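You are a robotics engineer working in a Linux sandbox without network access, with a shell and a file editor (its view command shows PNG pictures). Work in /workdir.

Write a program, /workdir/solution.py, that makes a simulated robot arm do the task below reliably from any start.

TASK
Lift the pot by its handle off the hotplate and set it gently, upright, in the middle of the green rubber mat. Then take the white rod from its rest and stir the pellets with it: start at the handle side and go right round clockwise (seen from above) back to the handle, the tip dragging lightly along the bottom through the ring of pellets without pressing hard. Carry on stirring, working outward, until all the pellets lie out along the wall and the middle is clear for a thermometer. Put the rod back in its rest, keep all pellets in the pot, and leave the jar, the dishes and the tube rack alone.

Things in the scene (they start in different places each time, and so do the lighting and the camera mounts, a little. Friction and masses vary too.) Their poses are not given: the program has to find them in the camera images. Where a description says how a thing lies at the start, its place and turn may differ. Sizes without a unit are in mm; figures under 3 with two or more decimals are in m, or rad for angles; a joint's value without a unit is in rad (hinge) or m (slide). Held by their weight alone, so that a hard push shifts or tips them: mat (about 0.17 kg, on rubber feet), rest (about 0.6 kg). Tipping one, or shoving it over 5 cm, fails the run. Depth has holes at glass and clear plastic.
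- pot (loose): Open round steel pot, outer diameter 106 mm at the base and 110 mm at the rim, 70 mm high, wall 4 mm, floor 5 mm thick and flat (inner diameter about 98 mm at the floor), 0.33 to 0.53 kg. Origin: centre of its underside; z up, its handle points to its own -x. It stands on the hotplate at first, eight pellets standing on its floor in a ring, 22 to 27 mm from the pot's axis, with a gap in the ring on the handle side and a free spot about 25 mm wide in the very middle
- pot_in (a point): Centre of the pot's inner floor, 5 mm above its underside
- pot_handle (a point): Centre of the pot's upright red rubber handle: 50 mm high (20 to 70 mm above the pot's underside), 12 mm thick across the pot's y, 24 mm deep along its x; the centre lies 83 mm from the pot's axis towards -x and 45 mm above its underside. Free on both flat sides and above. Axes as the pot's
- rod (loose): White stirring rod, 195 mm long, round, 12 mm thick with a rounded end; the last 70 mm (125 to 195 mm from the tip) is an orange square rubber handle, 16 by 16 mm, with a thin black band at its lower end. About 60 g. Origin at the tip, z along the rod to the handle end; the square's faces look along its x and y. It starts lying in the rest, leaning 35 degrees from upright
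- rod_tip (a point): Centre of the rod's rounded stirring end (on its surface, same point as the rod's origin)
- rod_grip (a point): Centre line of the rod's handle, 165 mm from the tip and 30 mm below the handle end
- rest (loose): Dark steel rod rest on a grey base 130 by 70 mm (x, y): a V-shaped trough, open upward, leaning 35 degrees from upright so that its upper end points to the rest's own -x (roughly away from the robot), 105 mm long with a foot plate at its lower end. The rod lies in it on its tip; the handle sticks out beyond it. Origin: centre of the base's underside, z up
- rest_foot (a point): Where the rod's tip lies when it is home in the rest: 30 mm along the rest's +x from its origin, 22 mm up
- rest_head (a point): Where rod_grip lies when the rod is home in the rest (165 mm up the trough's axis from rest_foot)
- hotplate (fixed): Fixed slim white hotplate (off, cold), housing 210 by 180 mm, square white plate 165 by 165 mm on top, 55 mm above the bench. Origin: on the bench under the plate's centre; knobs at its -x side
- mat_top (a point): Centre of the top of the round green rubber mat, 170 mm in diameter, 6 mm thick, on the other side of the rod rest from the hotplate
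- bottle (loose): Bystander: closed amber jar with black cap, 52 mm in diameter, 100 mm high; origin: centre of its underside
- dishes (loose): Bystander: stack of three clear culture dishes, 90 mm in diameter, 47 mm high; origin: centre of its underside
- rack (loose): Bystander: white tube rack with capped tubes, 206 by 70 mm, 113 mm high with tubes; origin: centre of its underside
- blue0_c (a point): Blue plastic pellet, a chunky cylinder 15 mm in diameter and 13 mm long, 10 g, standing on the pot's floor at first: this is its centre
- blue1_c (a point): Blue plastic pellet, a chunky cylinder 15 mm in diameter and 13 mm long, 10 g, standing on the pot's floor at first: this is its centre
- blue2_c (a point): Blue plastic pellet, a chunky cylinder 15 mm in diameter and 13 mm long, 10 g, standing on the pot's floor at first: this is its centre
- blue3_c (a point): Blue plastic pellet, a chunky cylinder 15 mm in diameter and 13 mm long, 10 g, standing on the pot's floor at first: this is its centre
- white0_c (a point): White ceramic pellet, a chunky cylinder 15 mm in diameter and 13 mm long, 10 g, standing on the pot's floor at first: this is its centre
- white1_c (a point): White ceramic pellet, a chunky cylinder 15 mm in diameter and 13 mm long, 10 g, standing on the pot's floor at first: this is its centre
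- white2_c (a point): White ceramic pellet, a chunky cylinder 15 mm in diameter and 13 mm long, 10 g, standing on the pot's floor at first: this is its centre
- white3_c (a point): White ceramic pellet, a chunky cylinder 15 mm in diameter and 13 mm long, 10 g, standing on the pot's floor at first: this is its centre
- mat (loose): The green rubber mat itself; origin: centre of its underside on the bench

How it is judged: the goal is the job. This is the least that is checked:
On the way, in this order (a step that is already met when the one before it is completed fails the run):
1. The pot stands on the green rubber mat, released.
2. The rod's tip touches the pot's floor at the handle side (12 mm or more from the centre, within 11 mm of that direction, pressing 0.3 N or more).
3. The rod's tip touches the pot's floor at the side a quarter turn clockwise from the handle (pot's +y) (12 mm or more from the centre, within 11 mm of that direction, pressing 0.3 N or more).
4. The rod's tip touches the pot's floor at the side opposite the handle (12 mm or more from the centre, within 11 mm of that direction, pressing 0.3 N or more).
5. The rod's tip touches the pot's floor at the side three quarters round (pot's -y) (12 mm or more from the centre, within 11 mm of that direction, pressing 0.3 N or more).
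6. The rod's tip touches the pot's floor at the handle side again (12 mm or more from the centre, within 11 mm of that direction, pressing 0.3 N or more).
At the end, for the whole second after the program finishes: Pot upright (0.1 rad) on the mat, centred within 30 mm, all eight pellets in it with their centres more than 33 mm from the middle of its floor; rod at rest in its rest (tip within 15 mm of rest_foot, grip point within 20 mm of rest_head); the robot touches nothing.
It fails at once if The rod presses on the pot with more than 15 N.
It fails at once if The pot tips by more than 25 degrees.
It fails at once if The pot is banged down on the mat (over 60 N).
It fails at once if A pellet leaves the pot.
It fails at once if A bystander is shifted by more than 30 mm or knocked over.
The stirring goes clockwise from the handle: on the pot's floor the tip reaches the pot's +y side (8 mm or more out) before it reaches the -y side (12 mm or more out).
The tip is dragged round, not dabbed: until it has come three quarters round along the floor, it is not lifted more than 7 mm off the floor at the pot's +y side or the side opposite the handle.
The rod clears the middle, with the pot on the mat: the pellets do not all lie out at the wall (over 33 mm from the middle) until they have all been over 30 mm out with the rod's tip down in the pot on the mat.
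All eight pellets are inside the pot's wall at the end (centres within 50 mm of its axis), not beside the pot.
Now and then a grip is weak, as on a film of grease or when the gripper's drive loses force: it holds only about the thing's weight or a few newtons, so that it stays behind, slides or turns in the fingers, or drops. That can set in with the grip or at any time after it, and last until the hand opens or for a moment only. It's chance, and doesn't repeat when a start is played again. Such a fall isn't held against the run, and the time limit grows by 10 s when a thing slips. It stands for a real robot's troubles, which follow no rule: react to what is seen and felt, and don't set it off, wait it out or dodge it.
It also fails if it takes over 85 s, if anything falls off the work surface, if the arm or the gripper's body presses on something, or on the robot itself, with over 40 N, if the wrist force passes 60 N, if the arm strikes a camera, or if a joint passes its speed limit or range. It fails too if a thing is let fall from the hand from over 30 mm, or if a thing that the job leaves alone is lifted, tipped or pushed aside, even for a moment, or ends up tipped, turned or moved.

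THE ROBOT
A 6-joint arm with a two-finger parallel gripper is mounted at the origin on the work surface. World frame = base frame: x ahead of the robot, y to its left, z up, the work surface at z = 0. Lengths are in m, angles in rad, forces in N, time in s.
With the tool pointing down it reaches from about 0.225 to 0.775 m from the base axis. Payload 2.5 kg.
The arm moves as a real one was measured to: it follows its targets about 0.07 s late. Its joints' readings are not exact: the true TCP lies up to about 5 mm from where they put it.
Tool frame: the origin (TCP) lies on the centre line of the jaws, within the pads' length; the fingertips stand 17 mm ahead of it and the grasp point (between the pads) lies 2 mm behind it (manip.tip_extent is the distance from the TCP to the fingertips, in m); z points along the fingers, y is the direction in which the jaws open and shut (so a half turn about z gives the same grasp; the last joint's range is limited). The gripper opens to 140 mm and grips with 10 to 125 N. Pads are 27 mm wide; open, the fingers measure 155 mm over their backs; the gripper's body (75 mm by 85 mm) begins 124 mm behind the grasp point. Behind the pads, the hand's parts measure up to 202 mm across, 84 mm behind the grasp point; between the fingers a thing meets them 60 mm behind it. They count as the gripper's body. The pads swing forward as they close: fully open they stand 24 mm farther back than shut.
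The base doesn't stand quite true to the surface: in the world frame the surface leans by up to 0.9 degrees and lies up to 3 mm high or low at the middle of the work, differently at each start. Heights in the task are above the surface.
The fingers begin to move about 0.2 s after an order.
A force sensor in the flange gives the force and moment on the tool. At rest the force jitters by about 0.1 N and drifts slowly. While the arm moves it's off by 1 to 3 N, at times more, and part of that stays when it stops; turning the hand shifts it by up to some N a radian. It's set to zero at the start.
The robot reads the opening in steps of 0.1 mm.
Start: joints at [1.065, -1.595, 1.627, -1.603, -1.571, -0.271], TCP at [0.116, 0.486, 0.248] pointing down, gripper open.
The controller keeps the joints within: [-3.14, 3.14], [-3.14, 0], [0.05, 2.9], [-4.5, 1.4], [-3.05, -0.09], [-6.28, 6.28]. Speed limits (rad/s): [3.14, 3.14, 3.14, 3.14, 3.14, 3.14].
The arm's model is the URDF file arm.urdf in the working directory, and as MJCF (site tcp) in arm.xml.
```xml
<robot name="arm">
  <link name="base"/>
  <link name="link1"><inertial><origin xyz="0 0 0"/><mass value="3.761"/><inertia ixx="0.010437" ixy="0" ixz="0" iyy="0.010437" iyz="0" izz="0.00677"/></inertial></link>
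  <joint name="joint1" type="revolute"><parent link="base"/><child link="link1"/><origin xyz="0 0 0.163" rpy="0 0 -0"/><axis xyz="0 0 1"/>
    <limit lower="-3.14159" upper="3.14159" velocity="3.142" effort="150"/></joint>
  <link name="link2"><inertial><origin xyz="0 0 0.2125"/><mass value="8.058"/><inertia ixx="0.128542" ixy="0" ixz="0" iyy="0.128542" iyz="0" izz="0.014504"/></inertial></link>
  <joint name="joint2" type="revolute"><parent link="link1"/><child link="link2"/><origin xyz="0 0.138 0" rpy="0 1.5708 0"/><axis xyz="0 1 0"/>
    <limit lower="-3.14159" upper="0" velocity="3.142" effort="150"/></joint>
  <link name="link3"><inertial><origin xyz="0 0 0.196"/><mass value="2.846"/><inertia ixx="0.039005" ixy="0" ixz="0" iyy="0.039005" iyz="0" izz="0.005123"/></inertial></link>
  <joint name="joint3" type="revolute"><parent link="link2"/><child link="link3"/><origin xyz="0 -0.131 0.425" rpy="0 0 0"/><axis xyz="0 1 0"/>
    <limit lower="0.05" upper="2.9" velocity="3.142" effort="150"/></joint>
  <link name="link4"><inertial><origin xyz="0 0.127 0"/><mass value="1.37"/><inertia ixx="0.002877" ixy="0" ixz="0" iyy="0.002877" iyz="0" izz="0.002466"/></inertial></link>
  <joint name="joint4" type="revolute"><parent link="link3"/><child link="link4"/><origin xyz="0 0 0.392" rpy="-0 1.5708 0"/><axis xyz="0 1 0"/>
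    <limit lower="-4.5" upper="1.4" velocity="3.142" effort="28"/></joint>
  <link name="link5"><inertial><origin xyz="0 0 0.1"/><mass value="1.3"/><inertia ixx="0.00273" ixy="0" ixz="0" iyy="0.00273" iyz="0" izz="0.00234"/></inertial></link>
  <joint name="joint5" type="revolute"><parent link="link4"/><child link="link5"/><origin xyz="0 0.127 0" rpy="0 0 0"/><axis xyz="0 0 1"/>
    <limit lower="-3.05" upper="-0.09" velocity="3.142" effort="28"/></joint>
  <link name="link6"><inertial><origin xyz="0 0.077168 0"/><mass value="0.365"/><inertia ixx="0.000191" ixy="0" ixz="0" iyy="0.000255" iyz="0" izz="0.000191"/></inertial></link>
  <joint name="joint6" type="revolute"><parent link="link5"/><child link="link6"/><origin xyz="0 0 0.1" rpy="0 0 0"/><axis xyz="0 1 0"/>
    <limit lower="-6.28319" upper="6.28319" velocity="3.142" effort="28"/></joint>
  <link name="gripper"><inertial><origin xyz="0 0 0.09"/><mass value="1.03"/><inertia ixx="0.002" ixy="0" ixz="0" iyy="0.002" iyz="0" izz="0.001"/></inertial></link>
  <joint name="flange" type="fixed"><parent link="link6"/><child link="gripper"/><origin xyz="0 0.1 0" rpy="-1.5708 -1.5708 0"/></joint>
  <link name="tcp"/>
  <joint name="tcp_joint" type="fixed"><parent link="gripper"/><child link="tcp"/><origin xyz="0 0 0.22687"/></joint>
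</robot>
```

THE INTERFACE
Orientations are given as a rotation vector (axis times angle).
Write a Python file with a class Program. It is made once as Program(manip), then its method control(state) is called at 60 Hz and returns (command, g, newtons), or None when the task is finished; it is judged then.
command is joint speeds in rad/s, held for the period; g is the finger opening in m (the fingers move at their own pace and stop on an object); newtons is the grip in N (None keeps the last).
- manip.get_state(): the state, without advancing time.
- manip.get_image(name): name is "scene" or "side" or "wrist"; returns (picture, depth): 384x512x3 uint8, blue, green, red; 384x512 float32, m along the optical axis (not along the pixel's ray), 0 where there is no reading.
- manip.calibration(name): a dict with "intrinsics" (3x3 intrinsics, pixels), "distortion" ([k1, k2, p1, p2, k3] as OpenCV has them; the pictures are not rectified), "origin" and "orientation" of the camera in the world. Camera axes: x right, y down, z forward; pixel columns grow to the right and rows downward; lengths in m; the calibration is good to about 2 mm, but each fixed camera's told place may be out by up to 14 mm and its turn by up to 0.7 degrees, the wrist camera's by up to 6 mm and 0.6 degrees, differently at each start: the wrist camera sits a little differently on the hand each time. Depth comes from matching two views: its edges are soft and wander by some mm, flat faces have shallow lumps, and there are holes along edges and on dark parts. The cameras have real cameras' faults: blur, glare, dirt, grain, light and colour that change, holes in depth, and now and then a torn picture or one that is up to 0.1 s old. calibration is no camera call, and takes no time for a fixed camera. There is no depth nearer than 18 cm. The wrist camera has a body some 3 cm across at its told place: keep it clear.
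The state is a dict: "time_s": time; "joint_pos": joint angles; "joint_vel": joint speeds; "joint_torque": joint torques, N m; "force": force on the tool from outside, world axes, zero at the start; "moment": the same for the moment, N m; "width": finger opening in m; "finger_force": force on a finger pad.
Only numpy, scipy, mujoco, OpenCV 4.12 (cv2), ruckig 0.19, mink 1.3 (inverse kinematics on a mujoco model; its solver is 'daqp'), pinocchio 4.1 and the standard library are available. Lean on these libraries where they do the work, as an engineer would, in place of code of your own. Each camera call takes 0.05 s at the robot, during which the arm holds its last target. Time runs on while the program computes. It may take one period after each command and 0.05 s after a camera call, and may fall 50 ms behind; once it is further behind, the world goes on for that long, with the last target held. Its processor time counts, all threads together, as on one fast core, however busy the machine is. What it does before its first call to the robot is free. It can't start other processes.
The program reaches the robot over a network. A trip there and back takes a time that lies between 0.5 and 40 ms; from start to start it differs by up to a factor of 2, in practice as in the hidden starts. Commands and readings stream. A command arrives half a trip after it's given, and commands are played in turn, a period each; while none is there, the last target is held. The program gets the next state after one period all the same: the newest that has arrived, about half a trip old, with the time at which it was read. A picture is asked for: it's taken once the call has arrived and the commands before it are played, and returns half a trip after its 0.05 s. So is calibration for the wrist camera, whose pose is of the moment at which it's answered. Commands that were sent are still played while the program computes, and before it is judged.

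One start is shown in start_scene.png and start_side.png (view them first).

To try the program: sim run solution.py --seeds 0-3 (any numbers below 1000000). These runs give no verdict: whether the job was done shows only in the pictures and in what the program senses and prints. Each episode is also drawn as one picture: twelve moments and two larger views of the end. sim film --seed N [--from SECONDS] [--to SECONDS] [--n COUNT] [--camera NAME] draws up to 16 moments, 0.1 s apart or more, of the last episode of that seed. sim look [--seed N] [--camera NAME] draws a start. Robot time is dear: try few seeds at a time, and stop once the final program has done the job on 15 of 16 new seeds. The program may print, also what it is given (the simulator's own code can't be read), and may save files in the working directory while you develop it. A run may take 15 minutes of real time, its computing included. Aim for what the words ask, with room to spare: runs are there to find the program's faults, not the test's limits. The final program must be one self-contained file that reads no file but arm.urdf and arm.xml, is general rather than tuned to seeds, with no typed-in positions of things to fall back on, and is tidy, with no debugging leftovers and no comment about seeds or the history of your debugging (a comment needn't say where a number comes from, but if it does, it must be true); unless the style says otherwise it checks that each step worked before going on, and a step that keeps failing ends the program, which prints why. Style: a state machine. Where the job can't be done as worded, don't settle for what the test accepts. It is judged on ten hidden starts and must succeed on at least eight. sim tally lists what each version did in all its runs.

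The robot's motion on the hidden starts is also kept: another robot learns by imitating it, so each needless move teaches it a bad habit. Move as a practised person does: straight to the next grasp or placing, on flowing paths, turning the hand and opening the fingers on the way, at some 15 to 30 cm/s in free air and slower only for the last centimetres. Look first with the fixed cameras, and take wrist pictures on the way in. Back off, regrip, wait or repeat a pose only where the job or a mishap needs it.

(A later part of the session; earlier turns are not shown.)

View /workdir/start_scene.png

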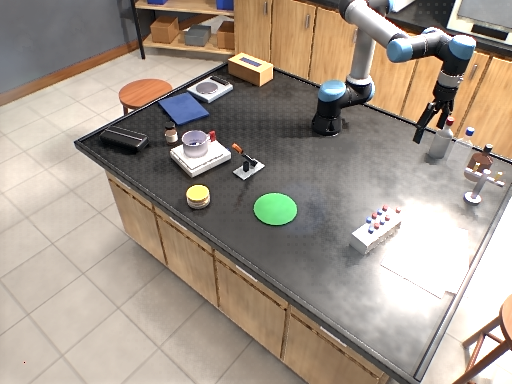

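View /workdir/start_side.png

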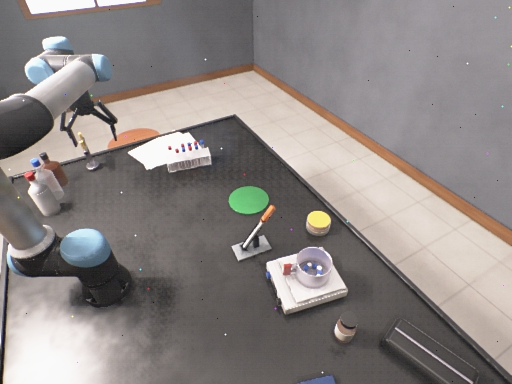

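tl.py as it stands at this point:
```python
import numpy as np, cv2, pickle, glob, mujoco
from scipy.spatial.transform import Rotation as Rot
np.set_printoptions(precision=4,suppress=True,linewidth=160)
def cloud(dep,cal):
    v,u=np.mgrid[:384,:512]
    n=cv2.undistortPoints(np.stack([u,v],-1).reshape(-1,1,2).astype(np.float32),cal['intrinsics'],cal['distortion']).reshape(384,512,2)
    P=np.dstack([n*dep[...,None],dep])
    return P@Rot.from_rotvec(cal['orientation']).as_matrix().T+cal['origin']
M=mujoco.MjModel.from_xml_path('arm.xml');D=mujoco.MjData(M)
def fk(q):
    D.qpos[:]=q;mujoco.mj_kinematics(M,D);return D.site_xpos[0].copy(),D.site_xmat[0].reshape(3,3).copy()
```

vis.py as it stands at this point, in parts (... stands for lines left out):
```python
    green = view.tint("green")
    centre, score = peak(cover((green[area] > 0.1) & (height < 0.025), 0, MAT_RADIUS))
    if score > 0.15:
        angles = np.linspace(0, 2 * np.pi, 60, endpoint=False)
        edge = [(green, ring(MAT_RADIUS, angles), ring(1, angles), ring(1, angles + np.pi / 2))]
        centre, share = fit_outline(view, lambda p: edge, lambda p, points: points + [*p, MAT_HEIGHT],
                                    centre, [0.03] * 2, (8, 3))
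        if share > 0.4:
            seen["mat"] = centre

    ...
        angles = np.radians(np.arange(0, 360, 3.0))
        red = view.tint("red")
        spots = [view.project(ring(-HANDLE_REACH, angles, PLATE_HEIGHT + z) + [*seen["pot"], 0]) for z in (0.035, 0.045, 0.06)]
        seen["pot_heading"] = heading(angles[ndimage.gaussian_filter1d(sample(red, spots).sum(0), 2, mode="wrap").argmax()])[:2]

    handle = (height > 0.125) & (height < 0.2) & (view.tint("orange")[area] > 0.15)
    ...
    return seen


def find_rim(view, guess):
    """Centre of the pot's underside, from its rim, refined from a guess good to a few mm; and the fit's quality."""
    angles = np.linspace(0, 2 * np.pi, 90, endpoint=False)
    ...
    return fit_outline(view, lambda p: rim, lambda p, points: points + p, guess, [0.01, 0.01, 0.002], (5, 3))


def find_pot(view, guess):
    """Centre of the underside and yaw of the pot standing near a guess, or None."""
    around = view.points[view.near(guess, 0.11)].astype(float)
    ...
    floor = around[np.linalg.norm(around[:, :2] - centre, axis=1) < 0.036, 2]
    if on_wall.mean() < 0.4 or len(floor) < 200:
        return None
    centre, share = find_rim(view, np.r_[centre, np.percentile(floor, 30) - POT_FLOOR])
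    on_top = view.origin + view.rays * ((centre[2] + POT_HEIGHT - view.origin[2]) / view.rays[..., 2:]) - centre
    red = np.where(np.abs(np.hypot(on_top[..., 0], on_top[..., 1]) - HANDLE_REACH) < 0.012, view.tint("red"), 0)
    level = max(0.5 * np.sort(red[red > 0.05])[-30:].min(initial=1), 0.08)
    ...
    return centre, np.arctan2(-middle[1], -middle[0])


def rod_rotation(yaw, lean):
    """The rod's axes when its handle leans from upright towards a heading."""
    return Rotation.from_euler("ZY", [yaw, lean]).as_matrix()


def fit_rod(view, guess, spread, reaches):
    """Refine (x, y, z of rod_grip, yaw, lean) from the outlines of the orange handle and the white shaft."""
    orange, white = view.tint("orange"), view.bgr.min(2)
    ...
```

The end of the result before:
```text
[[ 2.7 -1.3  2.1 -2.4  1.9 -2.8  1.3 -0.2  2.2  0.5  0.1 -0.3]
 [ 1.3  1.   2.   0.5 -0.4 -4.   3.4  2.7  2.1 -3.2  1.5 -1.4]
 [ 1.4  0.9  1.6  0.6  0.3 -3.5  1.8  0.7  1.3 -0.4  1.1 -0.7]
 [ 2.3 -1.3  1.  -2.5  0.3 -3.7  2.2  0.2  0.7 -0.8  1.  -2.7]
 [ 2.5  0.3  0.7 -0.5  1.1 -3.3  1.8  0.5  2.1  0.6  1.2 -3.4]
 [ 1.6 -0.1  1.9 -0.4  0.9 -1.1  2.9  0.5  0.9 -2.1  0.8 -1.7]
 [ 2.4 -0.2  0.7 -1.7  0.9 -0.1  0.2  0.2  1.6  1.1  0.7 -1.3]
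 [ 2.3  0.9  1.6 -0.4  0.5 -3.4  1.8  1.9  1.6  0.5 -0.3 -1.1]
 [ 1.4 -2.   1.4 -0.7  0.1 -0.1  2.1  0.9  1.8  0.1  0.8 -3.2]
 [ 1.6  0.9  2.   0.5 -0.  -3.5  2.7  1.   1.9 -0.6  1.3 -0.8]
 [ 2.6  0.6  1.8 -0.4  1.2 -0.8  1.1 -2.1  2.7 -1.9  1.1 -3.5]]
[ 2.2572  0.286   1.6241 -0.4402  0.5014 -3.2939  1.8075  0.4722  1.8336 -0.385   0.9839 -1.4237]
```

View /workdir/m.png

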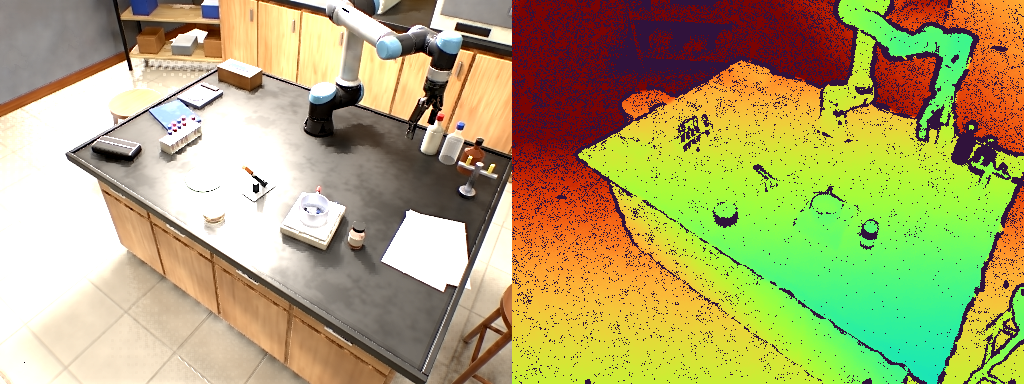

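```bash
cd /workdir; cat > head.py <<'E'
"""Move the pot from the hotplate to the mat, stir its pellets out to the wall, and put the rod back.

Units are m, rad, N and s. A hand pose is (x, y, z of the TCP, yaw, tilt); a rod pose is
(x, y, z of rod_grip, yaw, lean). Tilt and lean are from upright, with the upper end towards the yaw's heading.
"""
from collections import Counter, deque
from enum import Enum, auto

import cv2
import mink
import mujoco
import numpy as np
from ruckig import InputParameter, OutputParameter, Result, Ruckig
from scipy import ndimage
from scipy.interpolate import BSpline
from scipy.optimize import least_squares
from scipy.spatial.transform import Rotation

DT = 1 / 60
UP = np.array([0.0, 0.0, 1.0])

# The things
POT_RADIUS, POT_HEIGHT, POT_FLOOR, POT_INNER_RADIUS = 0.055, 0.070, 0.005, 0.049
HANDLE_REACH, HANDLE_THICKNESS = 0.083, 0.012
PLATE_HEIGHT = 0.055
MAT_RADIUS, MAT_HEIGHT = 0.085, 0.006
ROD_RADIUS, GRIP_FROM_TIP = 0.006, 0.165
HANDLE_SIDE, HANDLE_SPAN = 0.016, (0.128, 0.195)
REST_LEAN = np.radians(35)
REST_HEAD_HEIGHT = 0.022 + GRIP_FROM_TIP * np.cos(REST_LEAN)
PELLET_RADIUS, PELLET_HEIGHT = 0.0075, 0.013
WORK_X, WORK_Y = (0.3, 0.8), 0.52       # the part of the bench that is searched

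# The robot
PAD_WIDTH, FULL_OPENING, OPEN_TIP_Z = 0.027, 0.14, -0.007
DEPTH_HALO = 0.001                      # how much fatter the fingers look in the depth picture
SHOULDER_HEIGHT, SHOULDER_OFFSET = 0.163, 0.134
WRIST_TO_TCP, WRIST_OFFSET = 0.327, 0.1
MAX_STRETCH = 0.79                      # shoulder to wrist, with the elbow still well bent

# The job
POT_GRIP, ROD_GRIP, LOOSE_GRIP = 100.0, 60.0, 10.0
OPENING = 0.05
POT_GRASP_HEIGHT = 0.040                # TCP above the pot's underside
STIR_RADII = (0.019, 0.0245)            # first and last lap
STIR_SPEED, STIR_FORCE = 0.06, 3.0


def unit(vector):
    return vector / np.linalg.norm(vector)


def wrap(angle):
    return (angle + np.pi) % (2 * np.pi) - np.pi


def heading(yaw):
    return np.array([np.cos(yaw), np.sin(yaw), 0.0])


def pose(point, yaw, tilt=0.0):
    return np.r_[point, yaw, tilt]


def shifted(start, offset):
    return start + np.r_[offset, 0, 0]


def rod_rotation(yaw, lean):
    return Rotation.from_euler("ZY", [yaw, lean]).as_matrix()


def hand_rotation(yaw, tilt):
    return rod_rotation(yaw, tilt) * [1, -1, -1]


# ---------------------------------------------------------------- motion

class Arm:
    """Turns a stream of hand poses into joint speeds."""

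    def __init__(self):
        self.model = mujoco.MjModel.from_xml_path("arm.xml")
        self.data = mujoco.MjData(self.model)
        self.config = mink.Configuration(self.model)
        self.task = mink.FrameTask("tcp", "site", position_cost=1.0, orientation_cost=0.3)
        self.limits = [mink.ConfigurationLimit(self.model),
                       mink.VelocityLimit(self.model, {f"joint{i}": 2.6 for i in range(1, 7)})]
        self.target = None

    def start(self, joints):
        self.config.update(joints)
        point, rotation = self.tool_frame(joints)
        self.target = pose(point, np.arctan2(rotation[1, 0], rotation[0, 0]))

    def tool_frame(self, joints):
        self.data.qpos[:] = joints
        mujoco.mj_kinematics(self.model, self.data)
        return self.data.site_xpos[0].copy(), self.data.site_xmat[0].reshape(3, 3).copy()

    def step(self, target):
        self.target = target
        turn = mink.SO3.from_matrix(hand_rotation(*target[3:]))
        self.task.set_target(mink.SE3.from_rotation_and_translation(turn, target[:3]))
        speeds = mink.solve_ik(self.config, [self.task], DT, "daqp", damping=1e-8, limits=self.limits)
        self.config.integrate_inplace(speeds, DT)
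        return speeds


def stretch(hand):
    """Distance from the shoulder to the wrist in a hand pose."""
    axis = rod_rotation(*hand[3:])[:, 2]
    centre = hand[:3] + WRIST_TO_TCP * axis
    outward = heading(np.arctan2(centre[1], centre[0]) - np.arcsin(SHOULDER_OFFSET / np.hypot(*centre[:2])))
    slope = np.arctan2(axis @ outward, axis[2])
    return np.hypot(centre @ outward - WRIST_OFFSET * np.cos(slope),
                    centre[2] + WRIST_OFFSET * np.sin(slope) - SHOULDER_HEIGHT)


def progress(length, speed, accel, end_speed=0.0):
    """Distance covered at each period of a jerk-limited move."""
    generator, now, after = Ruckig(1, DT), InputParameter(1), OutputParameter(1)
    now.target_position, now.target_velocity = [length], [end_speed]
    now.max_velocity, now.max_acceleration, now.max_jerk = [speed], [accel], [7.0]
    result = Result.Working
    while result == Result.Working:
        result = generator.update(now, after)
        after.pass_to_input(now)
        yield after.new_position[0]


def trajectory(poses, speed, accel, end_speed):
    """Hand poses along a spline that starts at the first pose, is drawn by the middle ones and ends at the last."""
    degree = min(3, len(poses) - 1)
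    knots = np.r_[np.zeros(degree), np.linspace(0, 1, len(poses) - degree + 1), np.ones(degree)]
    spline = BSpline(knots, np.array(poses), degree)
    u = np.linspace(0, 1, 400)
    arc = np.r_[0, np.cumsum(np.linalg.norm(np.diff(spline(u), axis=0) * [1, 1, 1, 0.12, 0.2], axis=1))]
    for distance in progress(arc[-1], speed, accel, end_speed):
        yield spline(np.interp(distance, arc, u))


class RodHold:
    """How the rod sits in the hand."""

    def __init__(self, hand, rod):
        self.angle = rod[4] - hand[4]
        self.grip = (rod[:3] - hand[:3]) @ rod_rotation(*hand[3:])

    def rod(self, hand):
        return pose(hand[:3] + rod_rotation(*hand[3:]) @ self.grip, hand[3], hand[4] + self.angle)

    def hand(self, rod):
        tilt = rod[4] - self.angle
        return pose(rod[:3] - rod_rotation(rod[3], tilt) @ self.grip, rod[3], tilt)

    def upright(self, tip, yaw):
        """The hand pose that stands the rod upright with its tip at a point."""
        return self.hand(pose(tip + GRIP_FROM_TIP * UP, yaw))


def rod_tip(rod):
    return rod[:3] - GRIP_FROM_TIP * rod_rotation(*rod[3:])[:, 2]

E
python - <<'E'
s=open('vis.py').read()
a=s.index('def find_rim');b=s.index('def find_pot')
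s=s[:a]+'''def fit_disc(view, image, radius, guess, reaches):
    """Centre (x, y) of the level disc at the guess's height that is bright in an image, and the share of its edge seen."""
    angles = np.linspace(0, 2 * np.pi, 90, endpoint=False)
    edge = [(image, ring(radius, angles, guess[2]), ring(1, angles), ring(1, angles + np.pi / 2))]
    return fit_outline(view, lambda p: edge, lambda p, points: points + [*p, 0], guess[:2], [0.02] * 2, reaches)


'''+s[b:]
a=s.index('        angles = np.linspace(0, 2 * np.pi, 60');b=s.index('        if share > 0.4:')
s=s[:a]+'        centre, share = fit_disc(view, green, MAT_RADIUS, [*centre, MAT_HEIGHT], (8, 3))\n'+s[b:]
s=s.replace('''    centre, share = find_rim(view, np.r_[centre, np.percentile(floor, 30) - POT_FLOOR])
''','''    level = np.percentile(floor, 30) - POT_FLOOR
    raised = np.nan_to_num((view.points[..., 2] - level) / POT_HEIGHT, nan=0.5).clip(0, 1)
    centre, share = fit_disc(view, raised, POT_RADIUS, [*centre, level + POT_HEIGHT], (6, 4))
    centre = np.r_[centre, level]
''')
a=s.index('def rod_rotation');b=s.index('def fit_rod')
s=s[:a]+s[b:]
s=s.replace('y + 0.008','y + 0.007')
open('vis.py','w').write(s)
E
cat > prog.py <<'E'


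# ---------------------------------------------------------------- the job

class State(Enum):
    SURVEY = auto()
    GRASP_POT = auto()
    CARRY_POT = auto()
    SET_POT = auto()
    GRASP_ROD = auto()
    ENTER_POT = auto()
    STIR = auto()
    RETURN_ROD = auto()
    DONE = auto()


class Program:
    def __init__(self, manip):
        self.manip = manip
        self.arm = Arm()
        self.machine = self.run()
        self.opening, self.grip = FULL_OPENING, LOOSE_GRIP
        self.forces = deque(maxlen=12)
        self.via = []

    def control(self, state):
        self.state = state
        self.forces.append(np.r_[state["force"], state["moment"]])
        target = next(self.machine, None)
        if target is None:
            return None
        return self.arm.step(target), self.opening, self.grip

    def run(self):
        self.arm.start(self.state["joint_pos"])
        state = State.SURVEY
        while state is not State.DONE:
            self.report(state.name)
            state = yield from getattr(self, state.name.lower())()

    def report(self, text):
        print(f"{self.state['time_s']:5.1f} s  {text}")

    def wrench(self, count):
        return np.mean(list(self.forces)[-count:], axis=0)

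    def tcp(self):
        return self.arm.tool_frame(self.state["joint_pos"])[0]

    def wait(self, seconds):
        for _ in range(round(seconds / DT)):
            yield self.arm.target

    def move(self, *poses, speed=0.3, accel=0.9, end_speed=0.0):
        yield from trajectory([self.arm.target, *poses], speed, accel, end_speed)

    def look(self):
        yield from self.wait(0.08)
        picture = self.manip.get_image("wrist")
        point, rotation = self.arm.tool_frame(self.manip.get_state()["joint_pos"])
        return View("wrist", *picture, self.lens, point + rotation @ self.mount[0], rotation @ self.mount[1])

    def close(self, grip, thickness):
        self.opening, self.grip = 0.0, grip
        widths = deque(maxlen=6)
        for _ in range(90):
            yield self.arm.target
            widths.append(self.state["width"])
            if widths[0] < thickness + 0.012 and len(widths) == 6 and np.ptp(widths) < 0.0004:
                break
        return abs(self.state["width"] - thickness) < 0.004

    def release(self, opening):
        self.opening = opening
        held = self.state["width"]
        for _ in range(60):
            yield self.arm.target
            if self.state["width"] > held + 0.008:
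                break

    def lower(self, speed, reach, force):
        for _ in range(9):
            yield shifted(self.arm.target, -speed * DT * UP)
        free = self.wrench(8)[2]
        for _ in range(int(reach / speed / DT)):
            if self.wrench(2)[2] - free > force:
                return free
            yield shifted(self.arm.target, -speed * DT * UP)
        return None

    def survey(self):
        found = []
        for name in ("scene", "side"):
            lens = self.manip.calibration(name)
            found.append(survey(View(name, *self.manip.get_image(name), lens, lens["origin"],
                                     Rotation.from_rotvec(lens["orientation"]).as_matrix())))
        self.rough = {key: np.mean([f[key] for f in found if key in f], axis=0) for key in {*found[0], *found[1]}}
        self.lens = self.manip.calibration("wrist")
        point, rotation = self.arm.tool_frame(self.state["joint_pos"])
        origin = (self.lens["origin"] - point) @ rotation
        turn = rotation.T @ Rotation.from_rotvec(self.lens["orientation"]).as_matrix()
        offset, share = finger_offset(View("wrist", *self.manip.get_image("wrist"), self.lens, origin, turn))
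        self.mount = origin - offset, turn
        self.report(f"{found} {offset} {share}")
        self.pot = np.r_[self.rough["pot"], PLATE_HEIGHT]
        self.pot_yaw = np.arctan2(*self.rough["pot_heading"][::-1])
        yield self.arm.target
        return State.GRASP_POT

    def pot_hand(self, pot, yaw):
        return pose(pot - HANDLE_REACH * heading(yaw) + POT_GRASP_HEIGHT * UP, yaw)

    def grasp_pot(self):
        self.opening = OPENING
        above = shifted(self.pot_hand(self.pot, self.pot_yaw), 0.095 * UP)
        yield from self.move(shifted(above, 0.06 * UP), above)
        view = yield from self.look()
        self.pot, self.pot_yaw = find_pot(view, self.pot)
        self.report(f"pot {self.pot} {self.pot_yaw}")
        error = self.pot[:2] - self.rough["pot"]
        self.mat = np.r_[self.rough["mat"] + error, self.pot[2] - PLATE_HEIGHT + MAT_HEIGHT]
        self.home = pose([*(self.rough["rod"] + error), self.pot[2] - PLATE_HEIGHT + REST_HEAD_HEIGHT], 0.0, REST_LEAN)
        hand = self.pot_hand(self.pot, self.pot_yaw)
        yield from self.move(shifted(hand, 0.06 * UP), hand, speed=0.2)
        yield from self.close(POT_GRIP, HANDLE_THICKNESS)
        return State.CARRY_POT

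    def carry_pot(self):
        yaw = np.arctan2(self.mat[1], self.mat[0])
        start = self.pot
        foot = rod_tip(self.home)
        short = self.mat - 0.04 * heading(yaw) + 0.022 * UP
        side = np.sign(short[1] - start[1])
        lane = foot[0] - POT_RADIUS - 0.05
        high = start[2] + 0.018
        yield from self.move(self.pot_hand(start + 0.018 * UP, self.pot_yaw),
                             self.pot_hand(np.r_[start[:2] + 0.1 * (foot - start)[:2], high + 0.004], self.pot_yaw),
                             self.pot_hand(np.array([lane, foot[1] - side * 0.1, high]), 0.7 * self.pot_yaw + 0.3 * yaw),
                             self.pot_hand(np.array([lane, foot[1] + side * 0.1, short[2] + 0.015]), 0.3 * self.pot_yaw + 0.7 * yaw),
                             self.pot_hand(short, yaw), speed=0.25, accel=0.6)
        self.pot_yaw = yaw
        return State.SET_POT

    def set_pot(self):
        view = yield from self.look()
        centre, share = fit_disc(view, view.tint("green"), MAT_RADIUS, self.mat, (24, 8, 3))
        self.report(f"mat {self.mat} {centre} {share}")
        if share > 0.25:
            self.mat[:2] = centre
        hand = self.pot_hand(self.mat, self.pot_yaw)
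        yield from self.move(shifted(hand, 0.022 * UP), shifted(hand, 0.010 * UP), speed=0.12, accel=0.6, end_speed=0.012)
        yield from self.lower(0.012, 0.025, 3.0)
        self.pot = np.r_[self.mat[:2], self.tcp()[2] - POT_GRASP_HEIGHT]
        self.report(f"set {self.pot}")
        yield pose(self.tcp(), self.pot_yaw)
        yield from self.release(OPENING)
        self.via = [shifted(self.arm.target, 0.08 * UP), shifted(self.arm.target, 0.2 * UP)]
        return State.GRASP_ROD

    def grasp_rod(self):
        above = pose(self.home[:3] - 0.04 * heading(self.home[3]) + 0.085 * UP, self.home[3], 0.1)
        yield from self.move(*self.via, shifted(above, 0.02 * UP), above)
        view = yield from self.look()
        rod = find_rod(view, self.home, 0.06)
        bench = view.points[view.near(rod, 0.15)][::5].astype(float)
        level = fit_plane(bench, np.median(bench[:, 2])) @ [*rod_tip(rod)[:2], 1]
        self.home, share = fit_rod(view, pose([*rod[:2], level + REST_HEAD_HEIGHT], rod[3], REST_LEAN), [0.01, 0.01, 0.0005, 0.2, 0.002], (6, 3))
        self.report(f"rod {rod} {self.home} {share}")
        hand = next(h for h in (pose(self.home[:3], self.home[3], np.radians(t)) for t in range(32, -1, -1)) if stretch(h) < MAX_STRETCH)
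        yield from self.move(shifted(hand, 0.05 * UP - 0.025 * heading(hand[3])), hand, speed=0.2)
        yield from self.close(ROD_GRIP, HANDLE_SIDE)
        self.hold = RodHold(hand, self.home)
        self.report(f"hand {hand}")
        return State.ENTER_POT

    def rest_exit(self):
        out = -rod_rotation(*self.home[3:])[:, 0]
        foot = rod_tip(self.home)
        return [self.hold.hand(shifted(self.home, 0.03 * unit(out + UP))),
                self.hold.hand(pose(self.home[:3] + 0.05 * unit(out + UP) + 0.04 * UP - 0.02 * heading(self.home[3]), self.home[3], 0.35))]

    def enter_pot(self):
        yaw = self.pot_yaw
        entry = self.pot - STIR_RADII[0] * heading(yaw)
        over = self.hold.upright(entry + (POT_HEIGHT + 0.015) * UP, yaw)
        yield from self.move(*self.rest_exit(), shifted(over, 0.03 * UP), over)
        view = yield from self.look()
        centre, share = fit_disc(view, -view.tint("green"), POT_RADIUS, self.pot + POT_HEIGHT * UP, (8, 3))
        self.report(f"pot {self.pot} {centre} {share}")
        self.pot[:2] = centre
        entry = self.pot - STIR_RADII[0] * heading(yaw) + POT_FLOOR * UP
        yield from self.move(self.hold.upright(entry + 0.05 * UP, yaw), self.hold.upright(entry + 0.009 * UP, yaw), speed=0.15, end_speed=0.008)
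        self.free = yield from self.lower(0.008, 0.02, 1.5)
        self.report(f"floor {rod_tip(self.hold.rod(pose(self.tcp(), *self.arm.target[3:]))) - entry} {self.free}")
        return State.STIR

    def stir(self):
        z = self.tcp()[2]
        centre = self.hold.upright(self.pot, self.pot_yaw)
        turns = np.linspace(0, 3, 600)
        radii = np.interp(turns, [1.05, 1.9], STIR_RADII)
        arc = np.r_[0, np.cumsum(radii[1:] * 2 * np.pi * np.diff(turns))]
        for distance in progress(arc[-1], STIR_SPEED, 0.2):
            turn, radius = np.interp(distance, arc, turns), np.interp(distance, arc, radii)
            z += 0.0003 * (self.wrench(2)[2] - self.free - STIR_FORCE) * DT
            hand = shifted(centre, -radius * heading(self.pot_yaw - 2 * np.pi * turn))
            hand[2] = z
            yield hand
        view = yield from self.look()
        return State.RETURN_ROD

    def return_rod(self):
        up = shifted(self.arm.target, 0.1 * UP)
        exit_ = self.rest_exit()
        yield from self.move(shifted(self.arm.target, 0.06 * UP), up, shifted(up, 0.02 * UP), *exit_[::-1], self.hold.hand(shifted(self.home, 0.0015 * UP)))
        yield from self.release(OPENING)
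        above = pose(self.home[:3] - 0.04 * heading(self.home[3]) + 0.085 * UP, self.home[3], 0.1)
        yield from self.move(shifted(self.arm.target, 0.05 * UP - 0.025 * heading(self.home[3])), above)
        view = yield from self.look()
        self.report(f"{find_rod(view, self.home, 0.06)}")
        return State.DONE
E
cat > dbg.py <<'E'

import pickle as _pk, time as _tm, os as _os
np.set_printoptions(precision=4,suppress=True,linewidth=200)
_Base=Program
class _Spy:
    def __init__(s,m,o): s.m=m;s.o=o
    def __getattr__(s,k): return getattr(s.m,k)
    def get_image(s,n):
        r=s.m.get_image(n)
        s.o._d['img'].append(dict(name=n,pic=r,state=s.m.get_state(),step=s.o._step,cal=s.m.calibration(n) if n!='wrist' else None,
            vars=_pk.dumps({k:(v.__dict__ if k=='hold' and v is not None else v) for k,v in s.o.__dict__.items() if k in('pot','pot_yaw','mat','home','hold','mount','lens','rough','rod')})))
        return r
class Program(_Base):
    def __init__(s,m):
        s._d={'img':[],'log':[],'txt':[]};s._step='';super().__init__(_Spy(m,s))
    def report(s,t):
        if t.isupper(): s._step=t
        s._d['txt'].append((s.state['time_s'],t));super().report(t)
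    def _save(s):
        n=f'data/r_{_tm.time_ns()//1000000%10**8}.pkl';_pk.dump(s._d,open(n,'wb'));print('saved',n)
    def control(s,st):
        try: r=super().control(st)
        except Exception: s._save();raise
        s._d['log'].append((st,s.arm.target.copy(),s._step,s.opening,s.grip))
        if r is None: s._save()
        return r
E
cat > mk.sh <<'E'
cat head.py vis.py prog.py > solution.py; cat solution.py dbg.py > dev.py
E
sh mk.sh; mkdir -p old; mv data/p* old/; time sim run dev.py --seeds 7-8
```

```text
seed 7: ran (28.52 s, 0.2 s of it while the program computed)
  peaks (forces smoothed over 0.04 s; joint_speed as a share of its limit): {'wrist_N': 5.52, 'joint_speed': 0.51}
  printed:
      0.0 s  SURVEY
      0.0 s  [{'mat': array([0.6042, 0.2215]), 'pot': array([ 0.573 , -0.2509]), 'pot_heading': array([ 0.9511, -0.309 ])}, {'mat': array([0.6053, 0.2152]), 'pot': array([ 0.5935, -0.2514]), 'pot_heading': array([ 0.9659, -0.2588]), 'rod': array([ 0.6121, -0.0548])}] [ 0.0004 -0.0009 -0.0026] 0.8194444444444444
      0.3 s  GRASP_POT
      3.6 s  pot [ 0.597  -0.2631  0.055 ] -0.2878735277965553
      5.0 s  CARRY_POT
      7.8 s  SET_POT
      7.8 s  mat [0.6185 0.2064 0.006 ] [0.6249 0.212 ] 0.14444444444444443
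      8.8 s  set [0.6185 0.2064 0.013 ]
      9.1 s  GRASP_ROD
     11.0 s  rod [ 0.6218 -0.0662  0.1679 -0.1105  0.6111] [ 0.6192 -0.0662  0.1597 -0.106   0.6105] 0.881578947368421
     12.7 s  hand [ 0.6192 -0.0662  0.1597 -0.106   0.5585]
     12.7 s  ENTER_POT
     14.4 s  pot [0.6185 0.2064 0.013 ] [0.6171 0.2067] 0.8555555555555555
     16.4 s  floor [-0.  0. -0.] -0.22828817772159896
     16.4 s  STIR
     23.7 s  RETURN_ROD
     27.1 s  [ 0.6152 -0.0661  0.1413 -0.1152  0.6335]
    saved data/r_14647944.pkl
seed 8: ran (27.64 s, 0.19 s of it while the program computed)
  peaks (forces smoothed over 0.04 s; joint_speed as a share of its limit): {'wrist_N': 5.24, 'joint_speed': 0.46}
  printed:
      0.0 s  SURVEY
      0.0 s  [{'pot': array([0.5974, 0.2976]), 'pot_heading': array([0.9659, 0.2588])}, {'mat': array([ 0.6077, -0.2245]), 'pot': array([0.575 , 0.2876]), 'pot_heading': array([0.9135, 0.4067]), 'rod': array([0.5947, 0.0048])}] [-0.0006 -0.0017 -0.002 ] 0.8194444444444444
      0.3 s  GRASP_POT
      2.4 s  pot [0.5821 0.3013 0.0571] 0.33390696087006994
      3.8 s  CARRY_POT
      6.8 s  SET_POT
      6.8 s  mat [ 0.6036 -0.2157  0.0081] [ 0.6145 -0.2078] 0.2111111111111111
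      8.3 s  set [ 0.6036 -0.2157  0.0095]
      8.6 s  GRASP_ROD
     10.3 s  rod [ 0.6051  0.0158  0.1654 -0.1243  0.6073] [ 0.6041  0.0157  0.1595 -0.1254  0.6105] 0.9868421052631579
     12.0 s  hand [ 0.6041  0.0157  0.1595 -0.1254  0.5585]
     12.0 s  ENTER_POT
     13.7 s  pot [ 0.6036 -0.2157  0.0095] [ 0.6036 -0.2155] 0.7555555555555555
     15.7 s  floor [-0.      0.      0.0001] -0.9962497341227785
     15.7 s  STIR
     22.9 s  RETURN_ROD
     26.2 s  [ 0.6092  0.017   0.1605 -0.0786  0.6692]
    saved data/r_14648107.pkl
seed 7 drawn, picture: /workdir/pics/film_14_7.png
seed 8 drawn, picture: /workdir/pics/film_14_8.png
2 run

real	0m38.894s
user	0m0.023s
sys	0m0.012s
```

View /workdir/pics/film_14_7.png

```bash
cd /workdir; cat > pl.py <<'E'
from tl import *
import sys
def plot(series,t,W=1800,H=170,marks=()):
    out=[]
    for name,Y in series:
        Y=np.array(Y).reshape(len(t),-1);im=np.full((H,W,3),255,np.uint8);lo,hi=Y.min(),Y.max()+1e-9
        X=(t-t[0])/(t[-1]-t[0])*(W-70)+65
        for s in range(int(t[0])+1,int(t[-1])+1):
            x=int(np.interp(s,t,X));cv2.line(im,(x,0),(x,H),(230,230,230));cv2.putText(im,str(s),(x,H-2),0,.35,(0,0,0))
        for v in np.linspace(lo,hi,5):
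            y=int((hi-v)/(hi-lo)*(H-20)+10);cv2.line(im,(60,y),(W,y),(235,235,235));cv2.putText(im,f'{v:.3g}',(0,y+3),0,.4,(0,0,0))
        for tm,tx in marks:
            if t[0]<=tm<=t[-1] and tx.isupper(): x=int(np.interp(tm,t,X));cv2.line(im,(x,0),(x,H),(200,0,200));cv2.putText(im,tx,(x,22),0,.35,(200,0,200))
        for k in range(Y.shape[1]):
            cv2.polylines(im,[np.c_[X,(hi-Y[:,k])/(hi-lo)*(H-20)+10].astype(np.int32)],False,[(0,0,220),(0,160,0),(220,0,0)][k%3],1,cv2.LINE_AA)
        cv2.putText(im,name,(70,11),0,.45,(0,0,0));out.append(im)
    return np.vstack(out)
if __name__=='__main__':
    d=pickle.load(open(sys.argv[1],'rb'));a,b=(float(sys.argv[2]),float(sys.argv[3])) if len(sys.argv)>2 else (0,99)
    L=[l for l in d['log'] if a<=l[0]['time_s']<=b];t=np.array([l[0]['time_s'] for l in L]);F=[fk(l[0]['joint_pos']) for l in L];P=np.array([f[0] for f in F])
    cv2.imwrite('m.png',plot([('z cmd, meas mm',np.c_[[l[1][2] for l in L],P[:,2]]*1e3),('speed',np.r_[0,np.linalg.norm(np.diff(P,axis=0),axis=1)/np.maximum(np.diff(t),1e-2)]),
      ('Fxy tool',[(f[1].T@l[0]['force'])[:2] for l,f in zip(L,F)]),('Fz',[l[0]['force'][2] for l in L]),('M tool',[f[1].T@l[0]['moment'] for l,f in zip(L,F)]),('width',[l[0]['width']*1e3 for l in L]),('finger',[l[0]['finger_force'] for l in L])],t,marks=d['txt']))
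E
cat > im.py <<'E'
from tl import *
import sys
rows=[]
for f in sys.argv[1:]:
    d=pickle.load(open(f,'rb'));r1=[];r2=[]
    for e in [e for e in d['img'] if e['name']=='wrist'][2:8]:
        im,dep=e['pic'];sl=(slice(20,290),slice(156,356));h=cv2.applyColorMap(np.clip((dep-.17)/.33*255,0,255).astype(np.uint8),cv2.COLORMAP_TURBO);h[dep==0]=0
        r1.append(im[sl]);r2.append(h[sl])
    while len(r1)<6:r1.append(r1[0]*0);r2.append(r1[0]*0)
    rows+=[np.hstack(r1),np.hstack(r2)]
cv2.imwrite('m2.png',cv2.resize(np.vstack(rows),None,fx=1.6,fy=1.6,interpolation=cv2.INTER_CUBIC))
E
python pl.py data/r_14647944.pkl; python im.py data/r_*
```

View /workdir/m.png

View /workdir/m2.png

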